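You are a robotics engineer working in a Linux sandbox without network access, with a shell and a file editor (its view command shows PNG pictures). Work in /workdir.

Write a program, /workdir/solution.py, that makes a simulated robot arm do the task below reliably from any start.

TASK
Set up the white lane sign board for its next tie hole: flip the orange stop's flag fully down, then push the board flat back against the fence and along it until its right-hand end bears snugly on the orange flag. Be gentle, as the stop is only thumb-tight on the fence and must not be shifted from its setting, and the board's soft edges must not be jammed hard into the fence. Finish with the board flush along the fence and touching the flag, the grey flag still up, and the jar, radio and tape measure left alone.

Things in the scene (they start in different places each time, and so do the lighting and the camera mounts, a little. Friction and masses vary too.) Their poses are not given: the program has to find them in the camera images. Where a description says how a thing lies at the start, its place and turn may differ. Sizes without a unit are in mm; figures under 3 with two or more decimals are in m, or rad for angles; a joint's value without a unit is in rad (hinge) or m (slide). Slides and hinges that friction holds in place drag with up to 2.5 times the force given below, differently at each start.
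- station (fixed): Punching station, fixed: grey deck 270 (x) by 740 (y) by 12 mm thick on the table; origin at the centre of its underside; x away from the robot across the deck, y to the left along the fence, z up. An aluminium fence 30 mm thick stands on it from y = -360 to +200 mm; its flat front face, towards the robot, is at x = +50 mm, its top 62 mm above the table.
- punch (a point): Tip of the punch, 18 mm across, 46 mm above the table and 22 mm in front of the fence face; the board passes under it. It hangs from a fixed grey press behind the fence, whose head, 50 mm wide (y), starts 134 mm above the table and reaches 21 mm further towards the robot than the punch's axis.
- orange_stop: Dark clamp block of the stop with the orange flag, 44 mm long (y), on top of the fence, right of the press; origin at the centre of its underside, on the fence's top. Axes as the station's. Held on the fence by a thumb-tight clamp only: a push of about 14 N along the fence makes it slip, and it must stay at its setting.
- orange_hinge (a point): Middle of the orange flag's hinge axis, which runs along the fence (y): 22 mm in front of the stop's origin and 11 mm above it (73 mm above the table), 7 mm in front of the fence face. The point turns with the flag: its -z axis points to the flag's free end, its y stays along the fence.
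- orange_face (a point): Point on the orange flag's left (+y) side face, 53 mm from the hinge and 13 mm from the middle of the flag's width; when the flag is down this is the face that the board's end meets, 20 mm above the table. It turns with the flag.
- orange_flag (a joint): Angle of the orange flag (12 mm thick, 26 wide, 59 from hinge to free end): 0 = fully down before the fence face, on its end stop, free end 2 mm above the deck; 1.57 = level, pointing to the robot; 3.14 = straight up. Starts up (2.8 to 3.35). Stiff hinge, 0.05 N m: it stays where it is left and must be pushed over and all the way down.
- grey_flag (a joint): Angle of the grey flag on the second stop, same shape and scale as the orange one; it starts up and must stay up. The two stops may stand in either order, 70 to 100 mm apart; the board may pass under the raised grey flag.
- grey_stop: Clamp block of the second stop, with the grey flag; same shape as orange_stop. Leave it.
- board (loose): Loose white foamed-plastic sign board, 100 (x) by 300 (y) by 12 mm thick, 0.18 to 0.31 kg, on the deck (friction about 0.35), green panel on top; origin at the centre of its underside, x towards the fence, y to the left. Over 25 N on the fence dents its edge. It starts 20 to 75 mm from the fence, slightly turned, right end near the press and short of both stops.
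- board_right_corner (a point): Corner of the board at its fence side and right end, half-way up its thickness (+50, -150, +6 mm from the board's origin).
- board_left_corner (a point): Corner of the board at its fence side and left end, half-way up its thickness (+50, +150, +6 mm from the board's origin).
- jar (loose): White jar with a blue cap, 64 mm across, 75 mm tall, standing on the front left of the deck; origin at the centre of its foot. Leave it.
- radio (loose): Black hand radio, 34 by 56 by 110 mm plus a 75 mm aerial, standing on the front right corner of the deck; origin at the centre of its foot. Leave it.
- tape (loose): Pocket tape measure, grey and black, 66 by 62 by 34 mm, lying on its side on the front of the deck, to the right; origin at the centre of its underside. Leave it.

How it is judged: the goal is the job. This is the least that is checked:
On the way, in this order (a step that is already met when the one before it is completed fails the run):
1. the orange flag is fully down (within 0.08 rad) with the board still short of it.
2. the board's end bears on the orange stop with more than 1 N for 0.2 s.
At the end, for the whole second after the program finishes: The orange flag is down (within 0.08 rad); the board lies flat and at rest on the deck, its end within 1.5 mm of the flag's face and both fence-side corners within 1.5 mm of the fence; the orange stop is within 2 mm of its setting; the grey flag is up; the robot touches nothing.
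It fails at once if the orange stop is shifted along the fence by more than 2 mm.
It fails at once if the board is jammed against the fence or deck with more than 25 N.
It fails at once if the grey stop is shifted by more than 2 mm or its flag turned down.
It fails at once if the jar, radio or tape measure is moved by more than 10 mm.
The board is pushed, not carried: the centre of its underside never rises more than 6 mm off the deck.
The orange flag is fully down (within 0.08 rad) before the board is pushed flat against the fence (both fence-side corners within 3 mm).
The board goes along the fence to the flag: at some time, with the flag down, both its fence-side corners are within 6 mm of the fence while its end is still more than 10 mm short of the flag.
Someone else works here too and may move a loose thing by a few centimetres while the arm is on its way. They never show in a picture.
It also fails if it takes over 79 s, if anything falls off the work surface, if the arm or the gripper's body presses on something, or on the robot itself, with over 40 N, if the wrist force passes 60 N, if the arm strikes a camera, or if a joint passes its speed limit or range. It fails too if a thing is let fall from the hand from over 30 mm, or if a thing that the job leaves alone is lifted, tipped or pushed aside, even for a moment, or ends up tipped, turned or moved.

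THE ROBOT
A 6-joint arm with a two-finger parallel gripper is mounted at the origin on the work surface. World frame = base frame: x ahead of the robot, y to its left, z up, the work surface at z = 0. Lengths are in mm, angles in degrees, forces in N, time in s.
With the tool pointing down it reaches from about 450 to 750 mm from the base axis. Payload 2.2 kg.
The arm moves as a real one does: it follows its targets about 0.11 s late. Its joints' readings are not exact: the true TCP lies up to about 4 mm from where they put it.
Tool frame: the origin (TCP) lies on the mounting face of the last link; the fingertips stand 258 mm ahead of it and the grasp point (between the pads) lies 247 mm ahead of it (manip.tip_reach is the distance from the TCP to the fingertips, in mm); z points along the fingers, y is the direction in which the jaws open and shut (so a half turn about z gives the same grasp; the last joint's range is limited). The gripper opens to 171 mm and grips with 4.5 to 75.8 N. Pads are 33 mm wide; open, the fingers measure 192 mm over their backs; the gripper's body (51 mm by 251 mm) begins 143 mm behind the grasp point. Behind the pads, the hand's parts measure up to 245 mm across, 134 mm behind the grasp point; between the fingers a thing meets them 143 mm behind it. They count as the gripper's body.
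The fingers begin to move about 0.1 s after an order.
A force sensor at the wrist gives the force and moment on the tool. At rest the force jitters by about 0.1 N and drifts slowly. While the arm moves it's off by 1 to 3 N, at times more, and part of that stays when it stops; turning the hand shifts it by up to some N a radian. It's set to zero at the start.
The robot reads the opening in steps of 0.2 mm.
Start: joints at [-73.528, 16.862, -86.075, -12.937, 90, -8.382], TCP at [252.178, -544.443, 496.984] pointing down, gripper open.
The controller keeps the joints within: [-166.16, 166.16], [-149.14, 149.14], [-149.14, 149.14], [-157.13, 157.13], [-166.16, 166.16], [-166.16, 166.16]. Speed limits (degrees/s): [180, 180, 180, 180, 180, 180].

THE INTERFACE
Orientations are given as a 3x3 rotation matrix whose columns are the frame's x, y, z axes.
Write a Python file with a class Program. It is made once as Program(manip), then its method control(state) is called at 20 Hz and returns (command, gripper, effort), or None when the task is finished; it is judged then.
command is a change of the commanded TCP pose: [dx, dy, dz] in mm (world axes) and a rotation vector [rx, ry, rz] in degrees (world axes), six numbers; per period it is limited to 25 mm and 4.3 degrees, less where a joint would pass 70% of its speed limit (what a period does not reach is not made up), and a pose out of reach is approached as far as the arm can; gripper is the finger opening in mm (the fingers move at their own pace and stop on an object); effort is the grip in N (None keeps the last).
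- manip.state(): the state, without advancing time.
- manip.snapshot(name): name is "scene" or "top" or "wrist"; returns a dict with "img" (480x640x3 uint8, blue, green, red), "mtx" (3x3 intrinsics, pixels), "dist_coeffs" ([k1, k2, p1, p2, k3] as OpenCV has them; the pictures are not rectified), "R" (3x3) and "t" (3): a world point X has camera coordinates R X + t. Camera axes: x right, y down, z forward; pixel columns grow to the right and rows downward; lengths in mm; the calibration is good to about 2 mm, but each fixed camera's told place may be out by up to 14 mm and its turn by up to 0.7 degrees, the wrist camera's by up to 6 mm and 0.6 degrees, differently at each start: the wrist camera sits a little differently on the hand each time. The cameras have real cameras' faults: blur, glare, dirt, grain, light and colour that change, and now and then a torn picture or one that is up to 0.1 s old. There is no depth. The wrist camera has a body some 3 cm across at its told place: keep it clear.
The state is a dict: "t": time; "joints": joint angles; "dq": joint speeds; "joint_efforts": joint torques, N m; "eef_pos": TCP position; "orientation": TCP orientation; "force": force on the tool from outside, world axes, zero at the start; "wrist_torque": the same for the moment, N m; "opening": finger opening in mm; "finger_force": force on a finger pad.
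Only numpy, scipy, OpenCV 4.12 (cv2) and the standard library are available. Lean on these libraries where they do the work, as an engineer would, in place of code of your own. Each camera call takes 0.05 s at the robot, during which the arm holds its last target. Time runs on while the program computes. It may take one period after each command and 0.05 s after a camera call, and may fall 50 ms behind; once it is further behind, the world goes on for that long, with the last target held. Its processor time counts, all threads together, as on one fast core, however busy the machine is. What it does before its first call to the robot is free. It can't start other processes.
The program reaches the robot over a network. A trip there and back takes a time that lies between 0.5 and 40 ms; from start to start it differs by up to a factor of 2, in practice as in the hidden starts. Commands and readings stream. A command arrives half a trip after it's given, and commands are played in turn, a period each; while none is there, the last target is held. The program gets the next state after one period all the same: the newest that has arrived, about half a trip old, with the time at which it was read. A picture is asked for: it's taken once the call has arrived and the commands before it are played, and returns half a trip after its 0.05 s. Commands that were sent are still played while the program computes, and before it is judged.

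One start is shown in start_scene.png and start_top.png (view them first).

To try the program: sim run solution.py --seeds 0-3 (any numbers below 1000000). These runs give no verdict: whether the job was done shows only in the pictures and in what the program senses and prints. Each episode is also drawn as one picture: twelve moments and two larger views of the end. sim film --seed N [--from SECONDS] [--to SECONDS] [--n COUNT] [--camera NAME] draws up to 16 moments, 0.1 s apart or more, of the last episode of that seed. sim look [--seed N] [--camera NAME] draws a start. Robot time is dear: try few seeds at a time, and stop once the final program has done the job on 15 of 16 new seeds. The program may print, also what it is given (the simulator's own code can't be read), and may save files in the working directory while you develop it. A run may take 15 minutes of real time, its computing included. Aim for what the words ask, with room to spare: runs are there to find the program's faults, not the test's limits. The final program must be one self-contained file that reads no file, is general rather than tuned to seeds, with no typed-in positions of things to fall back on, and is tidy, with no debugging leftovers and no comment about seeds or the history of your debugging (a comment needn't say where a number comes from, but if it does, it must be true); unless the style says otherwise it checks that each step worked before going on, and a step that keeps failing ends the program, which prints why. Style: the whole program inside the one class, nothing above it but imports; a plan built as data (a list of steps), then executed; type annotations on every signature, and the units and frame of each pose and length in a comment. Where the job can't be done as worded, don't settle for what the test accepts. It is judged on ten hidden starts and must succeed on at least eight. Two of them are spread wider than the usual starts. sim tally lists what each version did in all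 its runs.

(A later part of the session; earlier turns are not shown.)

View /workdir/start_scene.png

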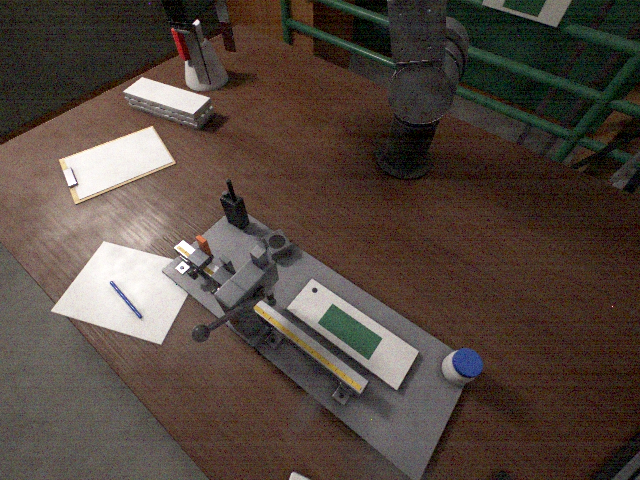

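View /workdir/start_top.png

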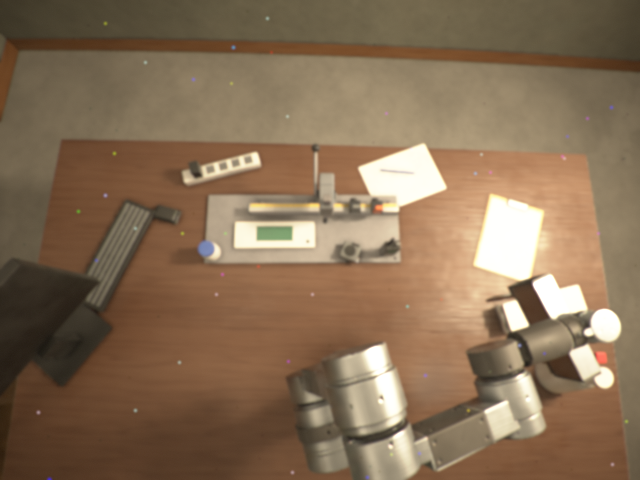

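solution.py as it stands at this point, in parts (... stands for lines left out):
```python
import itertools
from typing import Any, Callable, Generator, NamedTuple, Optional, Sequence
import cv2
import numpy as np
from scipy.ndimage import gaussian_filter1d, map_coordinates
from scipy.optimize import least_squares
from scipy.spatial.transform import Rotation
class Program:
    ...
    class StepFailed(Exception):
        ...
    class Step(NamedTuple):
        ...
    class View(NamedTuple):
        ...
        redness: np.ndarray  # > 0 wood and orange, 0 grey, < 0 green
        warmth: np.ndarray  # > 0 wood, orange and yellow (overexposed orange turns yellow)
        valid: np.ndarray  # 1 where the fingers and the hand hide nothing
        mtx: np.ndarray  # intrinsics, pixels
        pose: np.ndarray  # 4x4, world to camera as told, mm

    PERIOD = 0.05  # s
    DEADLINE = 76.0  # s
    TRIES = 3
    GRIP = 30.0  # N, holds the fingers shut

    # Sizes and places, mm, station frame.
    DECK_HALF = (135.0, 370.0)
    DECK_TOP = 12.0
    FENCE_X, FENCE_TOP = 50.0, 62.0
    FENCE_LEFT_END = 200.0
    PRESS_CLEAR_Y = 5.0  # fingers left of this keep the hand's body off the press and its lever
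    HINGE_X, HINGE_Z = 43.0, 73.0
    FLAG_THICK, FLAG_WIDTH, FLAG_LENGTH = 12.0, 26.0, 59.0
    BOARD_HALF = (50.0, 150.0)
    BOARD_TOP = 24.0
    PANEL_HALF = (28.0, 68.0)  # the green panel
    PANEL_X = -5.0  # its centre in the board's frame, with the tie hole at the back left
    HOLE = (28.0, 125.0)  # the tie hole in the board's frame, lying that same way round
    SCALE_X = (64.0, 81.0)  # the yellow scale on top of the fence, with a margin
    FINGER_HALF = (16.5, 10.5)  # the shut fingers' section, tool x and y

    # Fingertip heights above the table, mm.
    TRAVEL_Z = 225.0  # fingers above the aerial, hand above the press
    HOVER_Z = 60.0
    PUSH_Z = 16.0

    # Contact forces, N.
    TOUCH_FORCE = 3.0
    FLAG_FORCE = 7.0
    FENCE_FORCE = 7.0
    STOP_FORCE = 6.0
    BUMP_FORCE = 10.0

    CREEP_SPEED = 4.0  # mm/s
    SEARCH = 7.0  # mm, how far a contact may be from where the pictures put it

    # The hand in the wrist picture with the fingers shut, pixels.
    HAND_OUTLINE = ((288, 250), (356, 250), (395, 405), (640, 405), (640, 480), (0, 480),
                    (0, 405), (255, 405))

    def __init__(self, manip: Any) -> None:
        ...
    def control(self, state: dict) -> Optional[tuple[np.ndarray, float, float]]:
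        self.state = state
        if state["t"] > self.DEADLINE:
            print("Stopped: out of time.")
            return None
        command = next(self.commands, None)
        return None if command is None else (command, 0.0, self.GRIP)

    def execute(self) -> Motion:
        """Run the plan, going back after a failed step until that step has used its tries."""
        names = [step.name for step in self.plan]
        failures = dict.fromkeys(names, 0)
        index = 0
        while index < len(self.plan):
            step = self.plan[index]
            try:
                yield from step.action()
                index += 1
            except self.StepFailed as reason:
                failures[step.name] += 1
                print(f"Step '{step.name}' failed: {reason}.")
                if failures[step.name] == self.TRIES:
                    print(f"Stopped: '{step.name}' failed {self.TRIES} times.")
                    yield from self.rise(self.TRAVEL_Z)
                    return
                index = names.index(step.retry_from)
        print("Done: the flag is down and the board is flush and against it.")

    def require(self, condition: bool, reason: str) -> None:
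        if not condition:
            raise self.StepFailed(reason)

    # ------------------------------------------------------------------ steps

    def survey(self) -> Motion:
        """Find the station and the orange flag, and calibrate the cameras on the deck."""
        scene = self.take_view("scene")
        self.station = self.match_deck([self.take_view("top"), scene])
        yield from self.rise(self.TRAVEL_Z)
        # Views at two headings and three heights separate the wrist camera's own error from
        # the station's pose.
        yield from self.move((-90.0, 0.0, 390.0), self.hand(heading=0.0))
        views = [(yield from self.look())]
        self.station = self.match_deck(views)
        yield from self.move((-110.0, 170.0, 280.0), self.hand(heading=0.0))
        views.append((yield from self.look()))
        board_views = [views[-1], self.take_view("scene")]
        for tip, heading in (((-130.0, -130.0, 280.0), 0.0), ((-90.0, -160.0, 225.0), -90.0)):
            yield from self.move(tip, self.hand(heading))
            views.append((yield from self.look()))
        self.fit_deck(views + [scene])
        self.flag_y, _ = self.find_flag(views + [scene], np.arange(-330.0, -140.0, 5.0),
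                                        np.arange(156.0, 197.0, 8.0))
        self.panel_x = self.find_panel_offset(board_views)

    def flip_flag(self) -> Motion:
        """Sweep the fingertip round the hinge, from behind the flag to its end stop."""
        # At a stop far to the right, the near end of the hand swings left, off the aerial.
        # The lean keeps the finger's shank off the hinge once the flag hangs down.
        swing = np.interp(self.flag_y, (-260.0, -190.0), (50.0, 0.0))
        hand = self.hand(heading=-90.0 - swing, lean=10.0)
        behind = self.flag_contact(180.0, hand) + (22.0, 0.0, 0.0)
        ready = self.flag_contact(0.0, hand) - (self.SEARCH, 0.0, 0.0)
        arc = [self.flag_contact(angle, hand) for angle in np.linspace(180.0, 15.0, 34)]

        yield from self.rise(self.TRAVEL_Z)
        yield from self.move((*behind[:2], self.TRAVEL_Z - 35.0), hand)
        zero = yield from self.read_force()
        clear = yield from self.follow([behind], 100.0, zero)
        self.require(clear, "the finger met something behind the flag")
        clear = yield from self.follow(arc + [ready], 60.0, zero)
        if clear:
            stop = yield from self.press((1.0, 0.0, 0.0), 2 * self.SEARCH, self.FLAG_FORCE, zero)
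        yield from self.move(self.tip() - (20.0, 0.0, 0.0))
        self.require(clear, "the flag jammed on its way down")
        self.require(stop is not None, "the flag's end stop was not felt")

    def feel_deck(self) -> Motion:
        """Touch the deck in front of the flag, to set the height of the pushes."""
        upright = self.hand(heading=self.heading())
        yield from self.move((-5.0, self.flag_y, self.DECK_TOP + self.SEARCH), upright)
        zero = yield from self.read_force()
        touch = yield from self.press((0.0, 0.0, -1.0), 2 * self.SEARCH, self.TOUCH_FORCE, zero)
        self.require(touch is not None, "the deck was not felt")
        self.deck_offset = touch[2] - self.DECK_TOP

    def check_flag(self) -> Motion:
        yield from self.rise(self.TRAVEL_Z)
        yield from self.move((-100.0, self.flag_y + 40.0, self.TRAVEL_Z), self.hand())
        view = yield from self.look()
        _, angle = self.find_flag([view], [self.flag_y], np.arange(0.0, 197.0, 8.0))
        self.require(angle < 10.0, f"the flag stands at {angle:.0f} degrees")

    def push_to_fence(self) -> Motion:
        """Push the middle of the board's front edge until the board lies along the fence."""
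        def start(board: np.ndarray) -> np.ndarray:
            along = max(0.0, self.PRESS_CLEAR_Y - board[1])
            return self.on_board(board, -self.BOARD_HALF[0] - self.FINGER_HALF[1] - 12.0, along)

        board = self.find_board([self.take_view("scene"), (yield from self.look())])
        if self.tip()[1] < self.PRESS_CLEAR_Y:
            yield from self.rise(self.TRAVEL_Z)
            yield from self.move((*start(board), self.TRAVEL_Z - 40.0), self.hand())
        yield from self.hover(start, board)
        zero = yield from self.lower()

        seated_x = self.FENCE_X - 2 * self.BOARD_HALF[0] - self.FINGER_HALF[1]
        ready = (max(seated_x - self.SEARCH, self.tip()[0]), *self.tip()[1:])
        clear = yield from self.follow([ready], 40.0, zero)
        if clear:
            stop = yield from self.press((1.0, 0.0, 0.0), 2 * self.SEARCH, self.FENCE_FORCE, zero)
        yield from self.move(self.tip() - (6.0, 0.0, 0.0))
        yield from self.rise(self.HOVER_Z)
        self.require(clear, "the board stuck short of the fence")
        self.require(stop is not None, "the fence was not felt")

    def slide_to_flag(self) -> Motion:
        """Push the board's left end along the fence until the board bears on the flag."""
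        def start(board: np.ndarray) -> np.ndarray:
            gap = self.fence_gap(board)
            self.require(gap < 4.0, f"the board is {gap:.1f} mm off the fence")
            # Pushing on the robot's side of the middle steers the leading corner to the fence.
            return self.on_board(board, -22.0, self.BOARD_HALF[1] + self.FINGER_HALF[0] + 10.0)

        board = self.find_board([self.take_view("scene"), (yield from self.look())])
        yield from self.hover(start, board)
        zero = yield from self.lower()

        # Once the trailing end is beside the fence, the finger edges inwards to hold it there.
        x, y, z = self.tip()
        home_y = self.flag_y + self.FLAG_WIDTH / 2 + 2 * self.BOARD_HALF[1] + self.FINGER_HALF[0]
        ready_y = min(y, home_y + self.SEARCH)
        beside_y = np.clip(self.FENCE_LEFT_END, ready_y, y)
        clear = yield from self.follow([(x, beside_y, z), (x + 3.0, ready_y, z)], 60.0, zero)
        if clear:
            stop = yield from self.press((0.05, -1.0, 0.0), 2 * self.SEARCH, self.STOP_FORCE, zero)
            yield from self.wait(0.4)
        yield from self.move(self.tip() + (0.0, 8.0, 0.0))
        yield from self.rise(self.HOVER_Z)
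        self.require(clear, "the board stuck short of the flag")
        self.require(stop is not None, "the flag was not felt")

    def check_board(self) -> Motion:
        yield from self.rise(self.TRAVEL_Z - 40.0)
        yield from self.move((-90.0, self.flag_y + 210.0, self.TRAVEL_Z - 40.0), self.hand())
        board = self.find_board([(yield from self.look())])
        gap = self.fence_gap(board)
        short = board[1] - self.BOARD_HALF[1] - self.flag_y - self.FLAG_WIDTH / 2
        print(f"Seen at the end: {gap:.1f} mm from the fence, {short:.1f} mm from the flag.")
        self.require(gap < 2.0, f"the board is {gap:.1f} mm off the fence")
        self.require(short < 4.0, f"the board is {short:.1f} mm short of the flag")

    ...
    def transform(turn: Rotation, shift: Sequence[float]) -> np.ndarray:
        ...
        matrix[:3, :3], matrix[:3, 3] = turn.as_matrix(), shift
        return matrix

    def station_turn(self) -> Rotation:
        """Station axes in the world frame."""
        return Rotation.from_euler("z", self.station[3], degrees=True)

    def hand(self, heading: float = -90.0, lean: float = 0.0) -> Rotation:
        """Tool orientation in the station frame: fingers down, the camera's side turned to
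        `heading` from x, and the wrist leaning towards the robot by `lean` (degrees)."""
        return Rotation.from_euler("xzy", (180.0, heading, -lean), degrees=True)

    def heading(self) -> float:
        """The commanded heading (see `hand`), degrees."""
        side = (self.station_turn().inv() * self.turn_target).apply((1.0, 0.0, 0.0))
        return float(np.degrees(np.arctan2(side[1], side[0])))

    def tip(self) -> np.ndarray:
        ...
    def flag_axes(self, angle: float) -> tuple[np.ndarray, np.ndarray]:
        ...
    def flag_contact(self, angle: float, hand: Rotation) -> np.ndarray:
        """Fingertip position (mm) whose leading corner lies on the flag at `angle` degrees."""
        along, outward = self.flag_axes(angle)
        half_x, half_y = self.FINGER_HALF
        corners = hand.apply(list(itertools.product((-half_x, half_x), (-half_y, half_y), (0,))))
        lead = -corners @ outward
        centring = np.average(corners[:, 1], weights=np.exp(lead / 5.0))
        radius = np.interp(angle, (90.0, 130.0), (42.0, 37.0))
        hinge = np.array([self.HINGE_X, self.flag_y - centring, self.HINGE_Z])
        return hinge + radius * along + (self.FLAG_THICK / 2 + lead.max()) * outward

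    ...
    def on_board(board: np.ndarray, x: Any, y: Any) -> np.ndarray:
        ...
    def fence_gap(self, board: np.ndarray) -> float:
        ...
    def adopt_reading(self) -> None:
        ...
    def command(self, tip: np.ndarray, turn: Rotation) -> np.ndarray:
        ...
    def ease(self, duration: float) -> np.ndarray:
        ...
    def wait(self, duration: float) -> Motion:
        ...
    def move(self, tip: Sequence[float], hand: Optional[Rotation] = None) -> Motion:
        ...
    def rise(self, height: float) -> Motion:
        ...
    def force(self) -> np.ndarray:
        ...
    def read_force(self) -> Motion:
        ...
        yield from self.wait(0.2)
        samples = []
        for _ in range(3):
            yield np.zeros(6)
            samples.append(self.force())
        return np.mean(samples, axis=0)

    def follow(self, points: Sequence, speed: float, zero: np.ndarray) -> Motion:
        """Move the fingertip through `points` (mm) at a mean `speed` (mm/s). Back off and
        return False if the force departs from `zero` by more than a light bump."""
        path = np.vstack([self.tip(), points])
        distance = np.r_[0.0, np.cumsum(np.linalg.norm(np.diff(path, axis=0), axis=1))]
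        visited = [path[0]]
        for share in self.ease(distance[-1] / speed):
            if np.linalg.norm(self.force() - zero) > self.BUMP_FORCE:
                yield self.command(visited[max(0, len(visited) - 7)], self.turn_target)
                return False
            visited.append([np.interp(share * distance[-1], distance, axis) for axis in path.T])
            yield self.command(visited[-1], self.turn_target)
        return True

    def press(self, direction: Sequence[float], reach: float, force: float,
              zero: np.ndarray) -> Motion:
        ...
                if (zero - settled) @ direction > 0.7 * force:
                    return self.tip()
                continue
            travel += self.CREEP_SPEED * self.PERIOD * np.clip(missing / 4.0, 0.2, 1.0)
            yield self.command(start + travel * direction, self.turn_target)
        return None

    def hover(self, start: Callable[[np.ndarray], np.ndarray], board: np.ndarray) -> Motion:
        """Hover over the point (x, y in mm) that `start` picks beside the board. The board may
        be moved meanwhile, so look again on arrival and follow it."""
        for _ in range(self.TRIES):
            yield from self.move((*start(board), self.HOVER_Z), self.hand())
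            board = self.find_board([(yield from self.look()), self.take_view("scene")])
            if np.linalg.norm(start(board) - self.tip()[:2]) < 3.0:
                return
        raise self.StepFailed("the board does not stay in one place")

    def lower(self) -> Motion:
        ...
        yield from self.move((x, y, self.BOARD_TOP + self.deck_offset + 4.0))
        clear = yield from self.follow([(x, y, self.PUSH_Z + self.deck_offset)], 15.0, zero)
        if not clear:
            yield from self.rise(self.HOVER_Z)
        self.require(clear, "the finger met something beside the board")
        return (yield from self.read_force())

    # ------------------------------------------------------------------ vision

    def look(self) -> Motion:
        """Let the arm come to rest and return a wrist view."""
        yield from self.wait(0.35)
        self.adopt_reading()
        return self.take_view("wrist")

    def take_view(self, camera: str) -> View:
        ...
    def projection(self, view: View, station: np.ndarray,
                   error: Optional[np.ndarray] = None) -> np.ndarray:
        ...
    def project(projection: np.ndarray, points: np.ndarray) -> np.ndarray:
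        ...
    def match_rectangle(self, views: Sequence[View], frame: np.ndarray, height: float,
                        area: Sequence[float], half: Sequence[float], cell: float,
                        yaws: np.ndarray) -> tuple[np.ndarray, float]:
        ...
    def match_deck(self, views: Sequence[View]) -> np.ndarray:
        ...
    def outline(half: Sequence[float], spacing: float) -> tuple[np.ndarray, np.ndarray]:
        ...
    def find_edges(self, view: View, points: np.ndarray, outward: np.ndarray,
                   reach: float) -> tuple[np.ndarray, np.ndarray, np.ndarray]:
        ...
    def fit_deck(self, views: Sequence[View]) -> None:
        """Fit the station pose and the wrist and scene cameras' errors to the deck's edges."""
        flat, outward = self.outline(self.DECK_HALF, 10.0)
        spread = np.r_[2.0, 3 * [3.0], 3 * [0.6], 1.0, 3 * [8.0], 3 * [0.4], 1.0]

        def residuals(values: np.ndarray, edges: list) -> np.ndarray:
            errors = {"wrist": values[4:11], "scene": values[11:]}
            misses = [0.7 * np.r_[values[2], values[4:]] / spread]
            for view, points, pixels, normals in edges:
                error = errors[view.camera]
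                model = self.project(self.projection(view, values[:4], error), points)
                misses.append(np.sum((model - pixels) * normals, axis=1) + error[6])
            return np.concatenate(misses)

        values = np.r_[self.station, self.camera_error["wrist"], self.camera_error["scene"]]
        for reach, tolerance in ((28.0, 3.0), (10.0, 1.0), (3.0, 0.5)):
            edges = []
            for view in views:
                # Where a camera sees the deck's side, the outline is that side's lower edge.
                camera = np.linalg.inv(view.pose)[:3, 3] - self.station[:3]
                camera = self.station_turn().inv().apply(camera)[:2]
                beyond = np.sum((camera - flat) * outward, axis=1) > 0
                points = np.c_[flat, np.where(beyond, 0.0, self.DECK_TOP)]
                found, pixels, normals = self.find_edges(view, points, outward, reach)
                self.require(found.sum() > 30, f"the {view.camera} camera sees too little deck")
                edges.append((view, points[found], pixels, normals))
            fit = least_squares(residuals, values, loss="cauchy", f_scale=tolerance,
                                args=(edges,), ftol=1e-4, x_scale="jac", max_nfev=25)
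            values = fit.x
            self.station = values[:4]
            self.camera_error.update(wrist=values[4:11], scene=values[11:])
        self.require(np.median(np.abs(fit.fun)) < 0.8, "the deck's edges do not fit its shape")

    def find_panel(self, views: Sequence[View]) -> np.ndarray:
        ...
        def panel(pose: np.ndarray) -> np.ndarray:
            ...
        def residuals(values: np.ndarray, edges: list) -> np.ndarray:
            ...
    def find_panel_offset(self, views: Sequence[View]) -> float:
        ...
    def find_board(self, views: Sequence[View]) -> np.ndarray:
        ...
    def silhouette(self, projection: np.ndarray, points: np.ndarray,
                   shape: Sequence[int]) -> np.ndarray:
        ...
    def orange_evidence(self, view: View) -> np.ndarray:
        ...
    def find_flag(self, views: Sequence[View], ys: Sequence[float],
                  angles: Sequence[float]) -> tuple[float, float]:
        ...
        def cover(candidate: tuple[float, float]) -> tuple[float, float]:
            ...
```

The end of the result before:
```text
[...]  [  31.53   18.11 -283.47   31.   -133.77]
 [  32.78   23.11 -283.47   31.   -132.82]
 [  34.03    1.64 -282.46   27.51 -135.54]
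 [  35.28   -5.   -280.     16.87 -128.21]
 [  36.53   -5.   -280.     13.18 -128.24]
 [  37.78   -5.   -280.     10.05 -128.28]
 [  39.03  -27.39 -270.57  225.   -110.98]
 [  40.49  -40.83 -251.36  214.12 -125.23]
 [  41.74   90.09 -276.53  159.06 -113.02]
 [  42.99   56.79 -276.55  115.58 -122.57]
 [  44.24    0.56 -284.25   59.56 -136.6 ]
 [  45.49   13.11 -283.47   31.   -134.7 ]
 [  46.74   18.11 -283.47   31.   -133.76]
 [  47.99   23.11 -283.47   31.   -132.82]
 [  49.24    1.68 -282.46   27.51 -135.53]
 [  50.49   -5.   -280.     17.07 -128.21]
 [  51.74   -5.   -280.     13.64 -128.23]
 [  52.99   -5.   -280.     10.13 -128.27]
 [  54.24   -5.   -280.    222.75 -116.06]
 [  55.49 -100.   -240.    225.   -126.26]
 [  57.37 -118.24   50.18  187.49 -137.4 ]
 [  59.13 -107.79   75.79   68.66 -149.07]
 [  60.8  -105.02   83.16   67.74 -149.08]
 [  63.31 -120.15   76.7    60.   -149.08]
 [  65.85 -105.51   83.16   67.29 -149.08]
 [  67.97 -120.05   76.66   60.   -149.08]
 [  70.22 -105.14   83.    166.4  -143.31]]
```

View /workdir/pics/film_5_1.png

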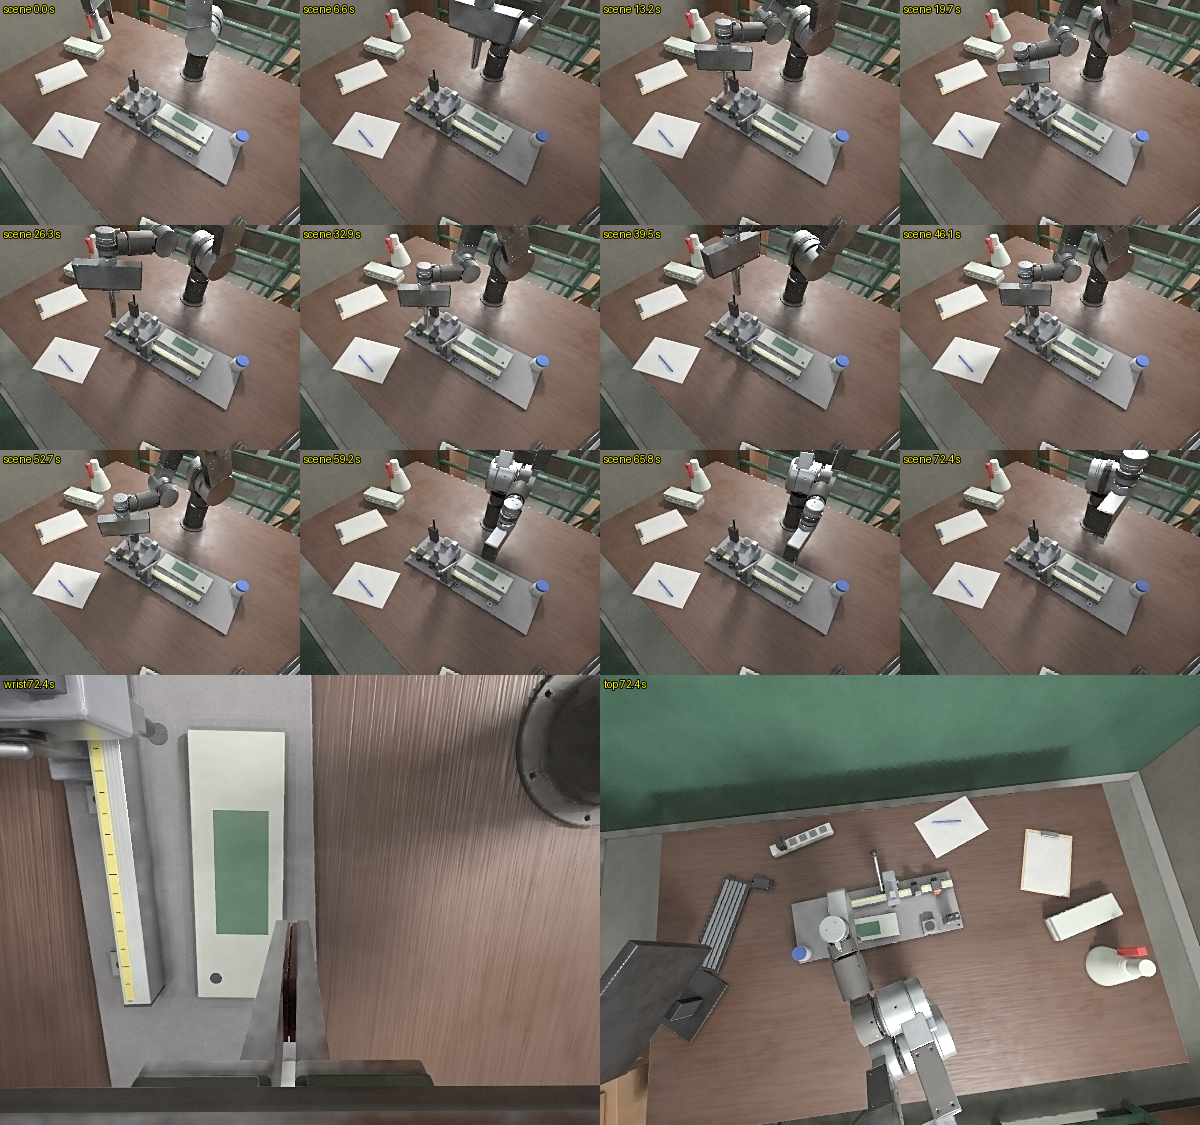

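```bash
cd /workdir; cat solution.py > dev/p2.py; cat >> dev/p2.py <<'E'

Base=Program
class Program(Base):
    def control(s,st):
        a=[s.take_view('top'),s.take_view('scene')]
        f=lambda v:s.match_rectangle(v,np.zeros(4),12.,(200.,950.,-650.,650.),s.DECK_HALF,6.,np.arange(-36.,37.,2.))
        print('POSE',*['%s %.3f'%f(v) for v in (a,a[:1],a[1:])])
E
sim run dev/p2.py --seeds 2-21 | grep POSE
```

```text
    POSE [620.  46.  -6.] 0.054 [632.  40.  -6.] 0.053 [620.  52.  -4.] 0.062
    POSE [488.  52.   0.] 0.065 [482.  46.   2.] 0.064 [488.  58.   0.] 0.068
    POSE [572. -26.  -6.] 0.060 [572. -26.  -6.] 0.061 [572. -26.  -6.] 0.060
    POSE [548. -14.  -2.] 0.054 [542. -14.  -4.] 0.053 [554. -20.  -2.] 0.058
    POSE [518. -38.  -2.] 0.058 [512. -38.  -2.] 0.054 [524. -38.  -2.] 0.065
    POSE [476. 118.  -2.] 0.068 [476. 118.  -2.] 0.066 [470. 124.  -4.] 0.073
    POSE [506. -20.   2.] 0.061 [500. -20.   2.] 0.061 [512. -26.   2.] 0.067
    POSE [476. 118.   4.] 0.063 [488. 124.   2.] 0.062 [470. 118.   4.] 0.073
    POSE [482. -56.  -4.] 0.062 [476. -56.  -4.] 0.058 [482. -56.  -4.] 0.069
    POSE [572. -44.  -6.] 0.040 [560. -38.  -6.] 0.025 [572. -50.  -6.] 0.060
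    POSE [470.  -2.  -4.] 0.047 [464.  -2.  -4.] 0.060 [482. -14.  -4.] 0.038
    POSE [572.  82.  -4.] 0.054 [590.  88.  -4.] 0.055 [566.  76.  -4.] 0.063
    POSE [482. 100.   4.] 0.050 [482. 100.   4.] 0.046 [482. 100.   4.] 0.055
    POSE [494.  28.  -6.] 0.062 [494.  34.  -6.] 0.057 [494.  28.  -6.] 0.067
    POSE [572.  -8.  -4.] 0.042 [566. -20.  -2.] 0.053 [590.   4.  -2.] 0.043
    POSE [494.  34.  -2.] 0.058 [482.  40.  -2.] 0.064 [506.  28.  -2.] 0.068
    POSE [476.  34.  -6.] 0.060 [476.  34.  -6.] 0.059 [482.  34.  -6.] 0.062
    POSE [620.  94.  -6.] 0.059 [626.  94.  -6.] 0.062 [614.  82.  -6.] 0.062
    POSE [566.  64.   0.] 0.052 [566.  64.   0.] 0.046 [566.  64.   0.] 0.059
    POSE [572.  70.  -6.] 0.043 [578.  70.  -6.] 0.058 [560.  52.  -4.] 0.033
```

```bash
cd /workdir; python3 - <<'E'
s=open('solution.py').read()
def rep(a,b):
    global s
    assert s.count(a)==1,a
    s=s.replace(a,b)
def between(a,b,new):
    global s
    i=s.index(a); j=s.index(b,i) if b else len(s); s=s[:i]+new+s[j:]
rep("DEADLINE = 76.0  # s","DEADLINE = 75.0  # s, leaves time to lift the hand")
rep('''    # Fingertip heights''','''    # The arm, mm: shoulder height, sideways offset of the wrist, joint 4 to the last axis,
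    # that point to the TCP, and the least and greatest span from the shoulder to joint 4.
    SHOULDER_Z, WRIST_OFFSET, WRIST_LINK, FLANGE = 319.2, 87.5, 222.4, 59.1
    SPAN_LIMITS = (163.0, 600.0)

    # Headings of the hand (see `hand`), degrees.
    FLAG_VIEW_HEADING = -75.0
    PUSH_HEADING = 90.0  # wrist camera on the side away from the press

    # Fingertip heights''')
rep("    BUMP_FORCE = 10.0\n","    BUMP_FORCE = 10.0\n    SWEEP_FORCE = 15.0\n")
rep("CREEP_SPEED = 4.0","CREEP_SPEED = 5.0")
rep('''        if state["t"] > self.DEADLINE:
            print("Stopped: out of time.")
            return None
''','')
rep('''                yield from step.action()
                index += 1
''','''                for command in step.action():
                    yield command
                    if self.state["t"] > self.DEADLINE:
                        yield from self.give_up(f"out of time in '{step.name}'")
                        return
                index += 1
''')
rep('''                    print(f"Stopped: '{step.name}' failed {self.TRIES} times.")
                    yield from self.rise(self.TRAVEL_Z)
''','''                    yield from self.give_up(f"'{step.name}' failed {self.TRIES} times")
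''')
rep('''    def require(''','''    def give_up(self, reason: str) -> Motion:
        print(f"Stopped: {reason}.")
        yield from self.rise(self.TRAVEL_Z)
        yield from self.wait(0.2)

    def require(''')
between("        yield from self.move((-110.0, 170.0","        self.fit_deck(",'''        yield from self.move((-60.0, 170.0, 310.0), self.hand(heading=0.0))
        views.append((yield from self.look()))
        board_views = [views[-1], self.take_view("scene")]
        for tip, heading in (((-60.0, -130.0, 310.0), 0.0),
                             ((-115.0, -250.0, self.TRAVEL_Z), self.FLAG_VIEW_HEADING)):
            yield from self.move(tip, self.hand(heading))
            views.append((yield from self.look()))
''')
between("        swing = np.interp","        behind =",'''        heading = -90.0 - np.interp(self.flag_y, (-260.0, -190.0), (50.0, 0.0))
        extremes = [(x, self.flag_y, z) for x, z in ((92, 180), (-5, 60), (0, 30))]
        hand = self.reaching_hand(extremes, heading, (10.0, 7.0, 14.0, 5.0, 18.0, 3.0))
''')
rep("self.TRAVEL_Z - 35.0), hand)","180.0), hand)")
rep("arc + [ready], 60.0, zero)","arc + [ready], 60.0, zero, self.SWEEP_FORCE)")
rep("self.move((-5.0, self.flag_y, self.DECK_TOP","self.move((0.0, self.flag_y, self.DECK_TOP")
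rep("self.move((-100.0, self.flag_y + 40.0, self.TRAVEL_Z), self.hand())","self.move((-115.0, self.flag_y - 45.0, self.TRAVEL_Z),\n                             self.hand(self.FLAG_VIEW_HEADING))")
between("        board = self.find_board([self.take_view(\"scene\"), (yield from self.look())])\n        if self.tip()","        ready = (max(seated_x",'''        if self.tip()[1] < self.PRESS_CLEAR_Y:
            yield from self.rise(self.TRAVEL_Z)
            yield from self.move((-100.0, 90.0, self.TRAVEL_Z), self.hand(self.PUSH_HEADING))
        seated_x = self.FENCE_X - 2 * self.BOARD_HALF[0] - self.FINGER_HALF[1]
        zero = yield from self.approach(start, lambda x, y: (seated_x, y))

''')
rep('''gap < 4.0, f"the board is {gap:.1f} mm off the fence")
            # Pushing on the robot's side of the middle steers the leading corner to the fence.
            return self.on_board(board, -22.0,''','''gap < 5.0, f"the board is {gap:.1f} mm off the fence")
            return self.on_board(board, push_x,''')
rep('''bears on the flag."""
''','''bears on the flag."""
        # Pushing on the robot's side of the middle steers the leading corner to the fence.
        push_x = -22.0
        home_y = self.flag_y + self.FLAG_WIDTH / 2 + 2 * self.BOARD_HALF[1] + self.FINGER_HALF[0]

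''')
rep('''        board = self.find_board([self.take_view("scene"), (yield from self.look())])
        yield from self.hover(start, board)
        zero = yield from self.lower()
''','''        zero = yield from self.approach(start, lambda x, y: (x, home_y))
''')
rep('''        x, y, z = self.tip()
        home_y = self.flag_y + self.FLAG_WIDTH / 2 + 2 * self.BOARD_HALF[1] + self.FINGER_HALF[0]
''','''        x, y, z = self.tip()
''')
rep("        clear = yield from self.follow([(x, beside_y, z), (x + 3.0, ready_y, z)], 60.0, zero)","        path = [(x, beside_y, z), (max(x, push_x) + 3.0, ready_y, z)]\n        clear = yield from self.follow(path, 60.0, zero)")
between("        yield from self.rise(self.TRAVEL_Z - 40.0)","        board = self.find_board([(yield",'''        yield from self.rise(190.0)
        yield from self.move((-90.0, self.flag_y + 130.0, 190.0), self.hand(self.PUSH_HEADING))
''')
rep("def hand(self, heading: float = -90.0,","def hand(self, heading: float,")
rep('''    def heading(self)''','''    def reach_margin(self, tips: Sequence, hand: Rotation) -> float:
        """How far (mm) the arm stays from fully folded or stretched at these fingertip places."""
        down = (self.station_turn() * hand).apply((0.0, 0.0, 1.0))
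        wrists = self.station_turn().apply(tips) + self.station[:3]
        wrists -= (self.manip.tip_reach + self.FLANGE) * down
        radii = np.hypot(wrists[:, 0], wrists[:, 1])
        pitch = np.arctan2(wrists[:, :2] @ down[:2] / radii, -down[2])
        span = np.hypot(np.sqrt(radii ** 2 - self.WRIST_OFFSET ** 2) - self.WRIST_LINK * np.cos(pitch),
                        wrists[:, 2] - self.SHOULDER_Z - self.WRIST_LINK * np.sin(pitch))
        return min(span.min() - self.SPAN_LIMITS[0], self.SPAN_LIMITS[1] - span.max())

    def reaching_hand(self, tips: Sequence, heading: float, leans: Sequence[float]) -> Rotation:
        """The hand at the first of `leans` (degrees) that reaches all `tips` (mm) with ease,
        or else at the one that reaches them best."""
        hands = [self.hand(heading, lean) for lean in leans]
        best = max(hands, key=lambda hand: min(self.reach_margin(tips, hand), 30.0))
        self.require(self.reach_margin(tips, best) > 0.0, "the place is out of the arm's reach")
        return best

    def finger_corners(self, hand: Rotation) -> np.ndarray:
        """The fingertip's four corners relative to its middle, station axes, mm."""
        half_x, half_y = self.FINGER_HALF
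        return hand.apply(list(itertools.product((-half_x, half_x), (-half_y, half_y), (0.0,))))

    def heading(self)''')
rep('''        half_x, half_y = self.FINGER_HALF
        corners = hand.apply(list(itertools.product((-half_x, half_x), (-half_y, half_y), (0,))))
''','''        corners = self.finger_corners(hand)
''')
rep("def follow(self, points: Sequence, speed: float, zero: np.ndarray) -> Motion:","def follow(self, points: Sequence, speed: float, zero: np.ndarray,\n               limit: float = BUMP_FORCE) -> Motion:")
rep("by more than a light bump","by more than `limit` N")
rep("- zero) > self.BUMP_FORCE","- zero) > limit")
between("    def hover(","    # ------------------------------------------------------------------ vision",'''    def approach(self, start: Callable[[np.ndarray], np.ndarray],
                 end: Callable[[float, float], tuple[float, float]]) -> Motion:
        """Set the fingertip down beside the board, and return the force with nothing touched.

        `start` maps the board's pose to where the push begins, and `end` maps that place to
        where it finishes (x, y in mm). The board may be moved while the arm is on its way,
        so the arm looks again from just above and follows it."""
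        place = start(self.find_board([(yield from self.look()), self.take_view("scene")]))
        for _ in range(self.TRIES):
            tips = [(*place, self.PUSH_Z), (*place, self.HOVER_Z), (*end(*place), self.PUSH_Z)]
            hand = self.reaching_hand(tips, self.PUSH_HEADING, np.arange(0.0, -26.0, -5.0))
            yield from self.move((*place, self.HOVER_Z), hand)
            aimed = place
            place = start(self.find_board([(yield from self.look()), self.take_view("scene")]))
            if np.linalg.norm(place - aimed) < 8.0:
                break
        else:
            raise self.StepFailed("the board does not stay in one place")

        lift = self.deck_offset - self.finger_corners(hand)[:, 2].min()
        zero = self.force()
        yield from self.move((*place, self.BOARD_TOP + 4.0 + lift), hand)
        clear = yield from self.follow([(*place, self.PUSH_Z + lift)], 20.0, zero)
        if not clear:
            yield from self.rise(self.HOVER_Z)
        self.require(clear, "the finger met something beside the board")
        return (yield from self.read_force())

''')
rep('''        yield from self.wait(0.35)
        self.adopt_reading()
        return self.take_view("wrist")''','''        yield from self.wait(0.35)
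        view = self.take_view("wrist")
        self.state = self.manip.state()
        self.adopt_reading()
        return view''')
rep("3 * [3.0], 3 * [0.6], 1.0","3 * [4.0], 3 * [0.8], 1.0")
open('solution.py','w').write(s)
E
rm data/run_*; python3 dev/mk.py; sim run dev/t.py --seeds 1-3
```

```text
seed 1: ran (46.91 s, 1.59 s of it while the program computed)
  peaks (forces smoothed over 0.04 s; joint_speed as a share of its limit): {'wrist_N': 11.67, 'joint_speed': 0.52}
  printed:
    0.0 STEP survey
    0.0 deck (array([440., 124.,   4.]), 0.04132901504635811)
    3.8 deck (array([440., 112.,   6.]), 0.02900303341448307)
    9.0 station [446.38 104.55  -0.29   4.58] [-7.52  2.56  4.33 -0.23  0.44 -1.33  1.57] [ 6.49  6.36  3.56 -0.37 -0.5  -0.69  0.09]
    9.0 flag [-285.  192.]
    9.0 panel_x -5.0
    9.0 STEP flip flag
    16.4 press [  19.9  -288.47   31.  ] err 2.0 F [-8.29  1.74  3.34]
    16.7 STEP feel deck
    20.1 press [  -0.   -285.     11.16] err 0.8 F [-3.16  2.19  7.22]
    20.1 STEP check flag
    22.6 flag [-286.    6.]
    22.6 STEP push to fence
    26.0 board [-47.93  65.82  -2.64] 0.046 gap 54.90
    27.5 board [-47.1   65.66  -2.57] 0.051 gap 53.87
    32.2 press [-61.78  68.91  17.88] err -1.3 F [-8.32 -1.51  8.38]
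    32.9 STEP slide to flag
    33.5 board [ 1.94 67.75  0.06] 0.046 gap -1.78
    35.1 board [ 1.96 66.63  0.16] 0.028 gap -1.54
    42.0 press [-17.14  43.81  15.16] err 0.7 F [-1.17  6.26  1.01]
    43.1 STEP check board
    45.4 board [   1.67 -119.83    0.16] 0.056 gap -1.25
    Seen at the end: -1.2 mm from the fence, 2.2 mm from the flag.
    Done: the flag is down and the board is flush and against it.
    joints [ -73.53  -34.88 -137.48  -83.28   89.75 -116.92] [ 31.01  32.24 -86.66  20.68  96.46 107.39]
    data/run_219461570.pkl
seed 2: ran (48.43 s, 1.36 s of it while the program computed)
  peaks (forces smoothed over 0.04 s; joint_speed as a share of its limit): {'wrist_N': 10.04, 'joint_speed': 0.48}
  printed:
    0.0 STEP survey
    0.0 deck (array([620.,  46.,  -6.]), 0.05457152798771858)
    3.5 deck (array([620.,  28.,  -4.]), 0.05530887097120285)
    8.9 station [623.68  32.87  -0.04  -5.09] [-2.48  3.96  6.3  -0.03  0.61 -0.73  0.93] [ 5.09  5.26  1.49  0.03  0.54 -0.8   0.04]
    8.9 flag [-276.  186.]
    8.9 panel_x -5.0
    8.9 STEP flip flag
    16.4 press [  20.18 -279.47   31.  ] err 2.3 F [-9.55  1.56  3.99]
    16.7 STEP feel deck
    20.7 press [   0.   -276.      9.94] err 2.1 F [-3.69  1.63  8.52]
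    20.7 STEP check flag
    23.2 flag [-274.    0.]
    23.2 STEP push to fence
    26.6 board [-42.41  99.17  -1.13] 0.062 gap 45.38
    28.3 board [-42.28  99.66  -1.09] 0.062 gap 45.16
    33.2 press [-59.54 101.05  13.94] err 1.0 F [-8.11 -1.93  4.93]
    33.9 STEP slide to flag
    34.5 board [ 2.03 99.64 -0.17] 0.06 gap -1.58
    36.1 board [ 1.09 98.7   0.29] 0.033 gap -0.35
    43.5 press [-18.43  53.49  13.94] err 0.0 F [-0.78  6.34 -0.07]
    44.5 STEP check board
    46.7 board [   2.64 -110.99    0.14] 0.064 gap -2.27
    Seen at the end: -2.3 mm from the fence, 2.0 mm from the flag.
    Done: the flag is down and the board is flush and against it.
    joints [ -73.53  -11.18 -118.55  -65.74   89.74 -105.71] [ 19.16  52.02 -69.43  14.83  94.62 117.16]
    data/run_219454413.pkl
seed 3: ran (47.16 s, 1.67 s of it while the program computed)
  peaks (forces smoothed over 0.04 s; joint_speed as a share of its limit): {'wrist_N': 9.97, 'joint_speed': 0.51}
  printed:
    0.0 STEP survey
    0.0 deck (array([488.,  52.,   0.]), 0.06527483463287354)
    3.8 deck (array([482.,  52.,   2.]), 0.060146670788526535)
    9.2 station [484.8   49.92  -0.21   0.44] [-1.97  0.39  1.26 -0.17  0.15 -1.21  1.27] [12.45  4.54 -1.76 -0.02 -0.6  -0.38 -0.3 ]
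    9.2 flag [-284.  184.]
    9.2 panel_x -5.0
    9.2 STEP flip flag
    16.6 press [  20.49 -287.47   31.  ] err 2.6 F [-8.55  1.92  3.77]
    16.9 STEP feel deck
    20.8 press [  -0.   -284.     10.91] err 1.1 F [-2.71  2.    6.89]
    20.8 STEP check flag
    23.3 flag [-283.    2.]
    23.3 STEP push to fence
    26.7 board [-30.3   47.23  -2.82] 0.059 gap 37.74
    28.3 board [-30.41  48.24  -3.04] 0.063 gap 38.45
    32.7 press [-59.91  52.09  15.82] err 0.6 F [-8.25 -0.96  6.01]
    33.4 STEP slide to flag
    34.0 board [ 2.25 49.59  0.09] 0.064 gap -2.01
    35.6 board [ 2.79 49.09  0.22] 0.032 gap -2.21
    42.2 press [-16.52  45.07  14.91] err 0.4 F [-2.33  6.08  2.04]
    43.4 STEP check board
    45.5 board [   2.17 -118.9     0.11] 0.064 gap -1.89
    Seen at the end: -1.9 mm from the fence, 2.1 mm from the flag.
    Done: the flag is down and the board is flush and against it.
    joints [ -73.53  -26.29 -142.84  -77.92   89.77 -117.57] [ 21.47  34.16 -86.66  18.19  96.4  107.34]
    data/run_219448913.pkl
seed 1 drawn, picture: /workdir/pics/film_28_1.png
seed 2 drawn, picture: /workdir/pics/film_28_2.png
seed 3 drawn, picture: /workdir/pics/film_28_3.png
3 run
```

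View /workdir/pics/film_28_1.png

View /workdir/pics/film_28_3.png

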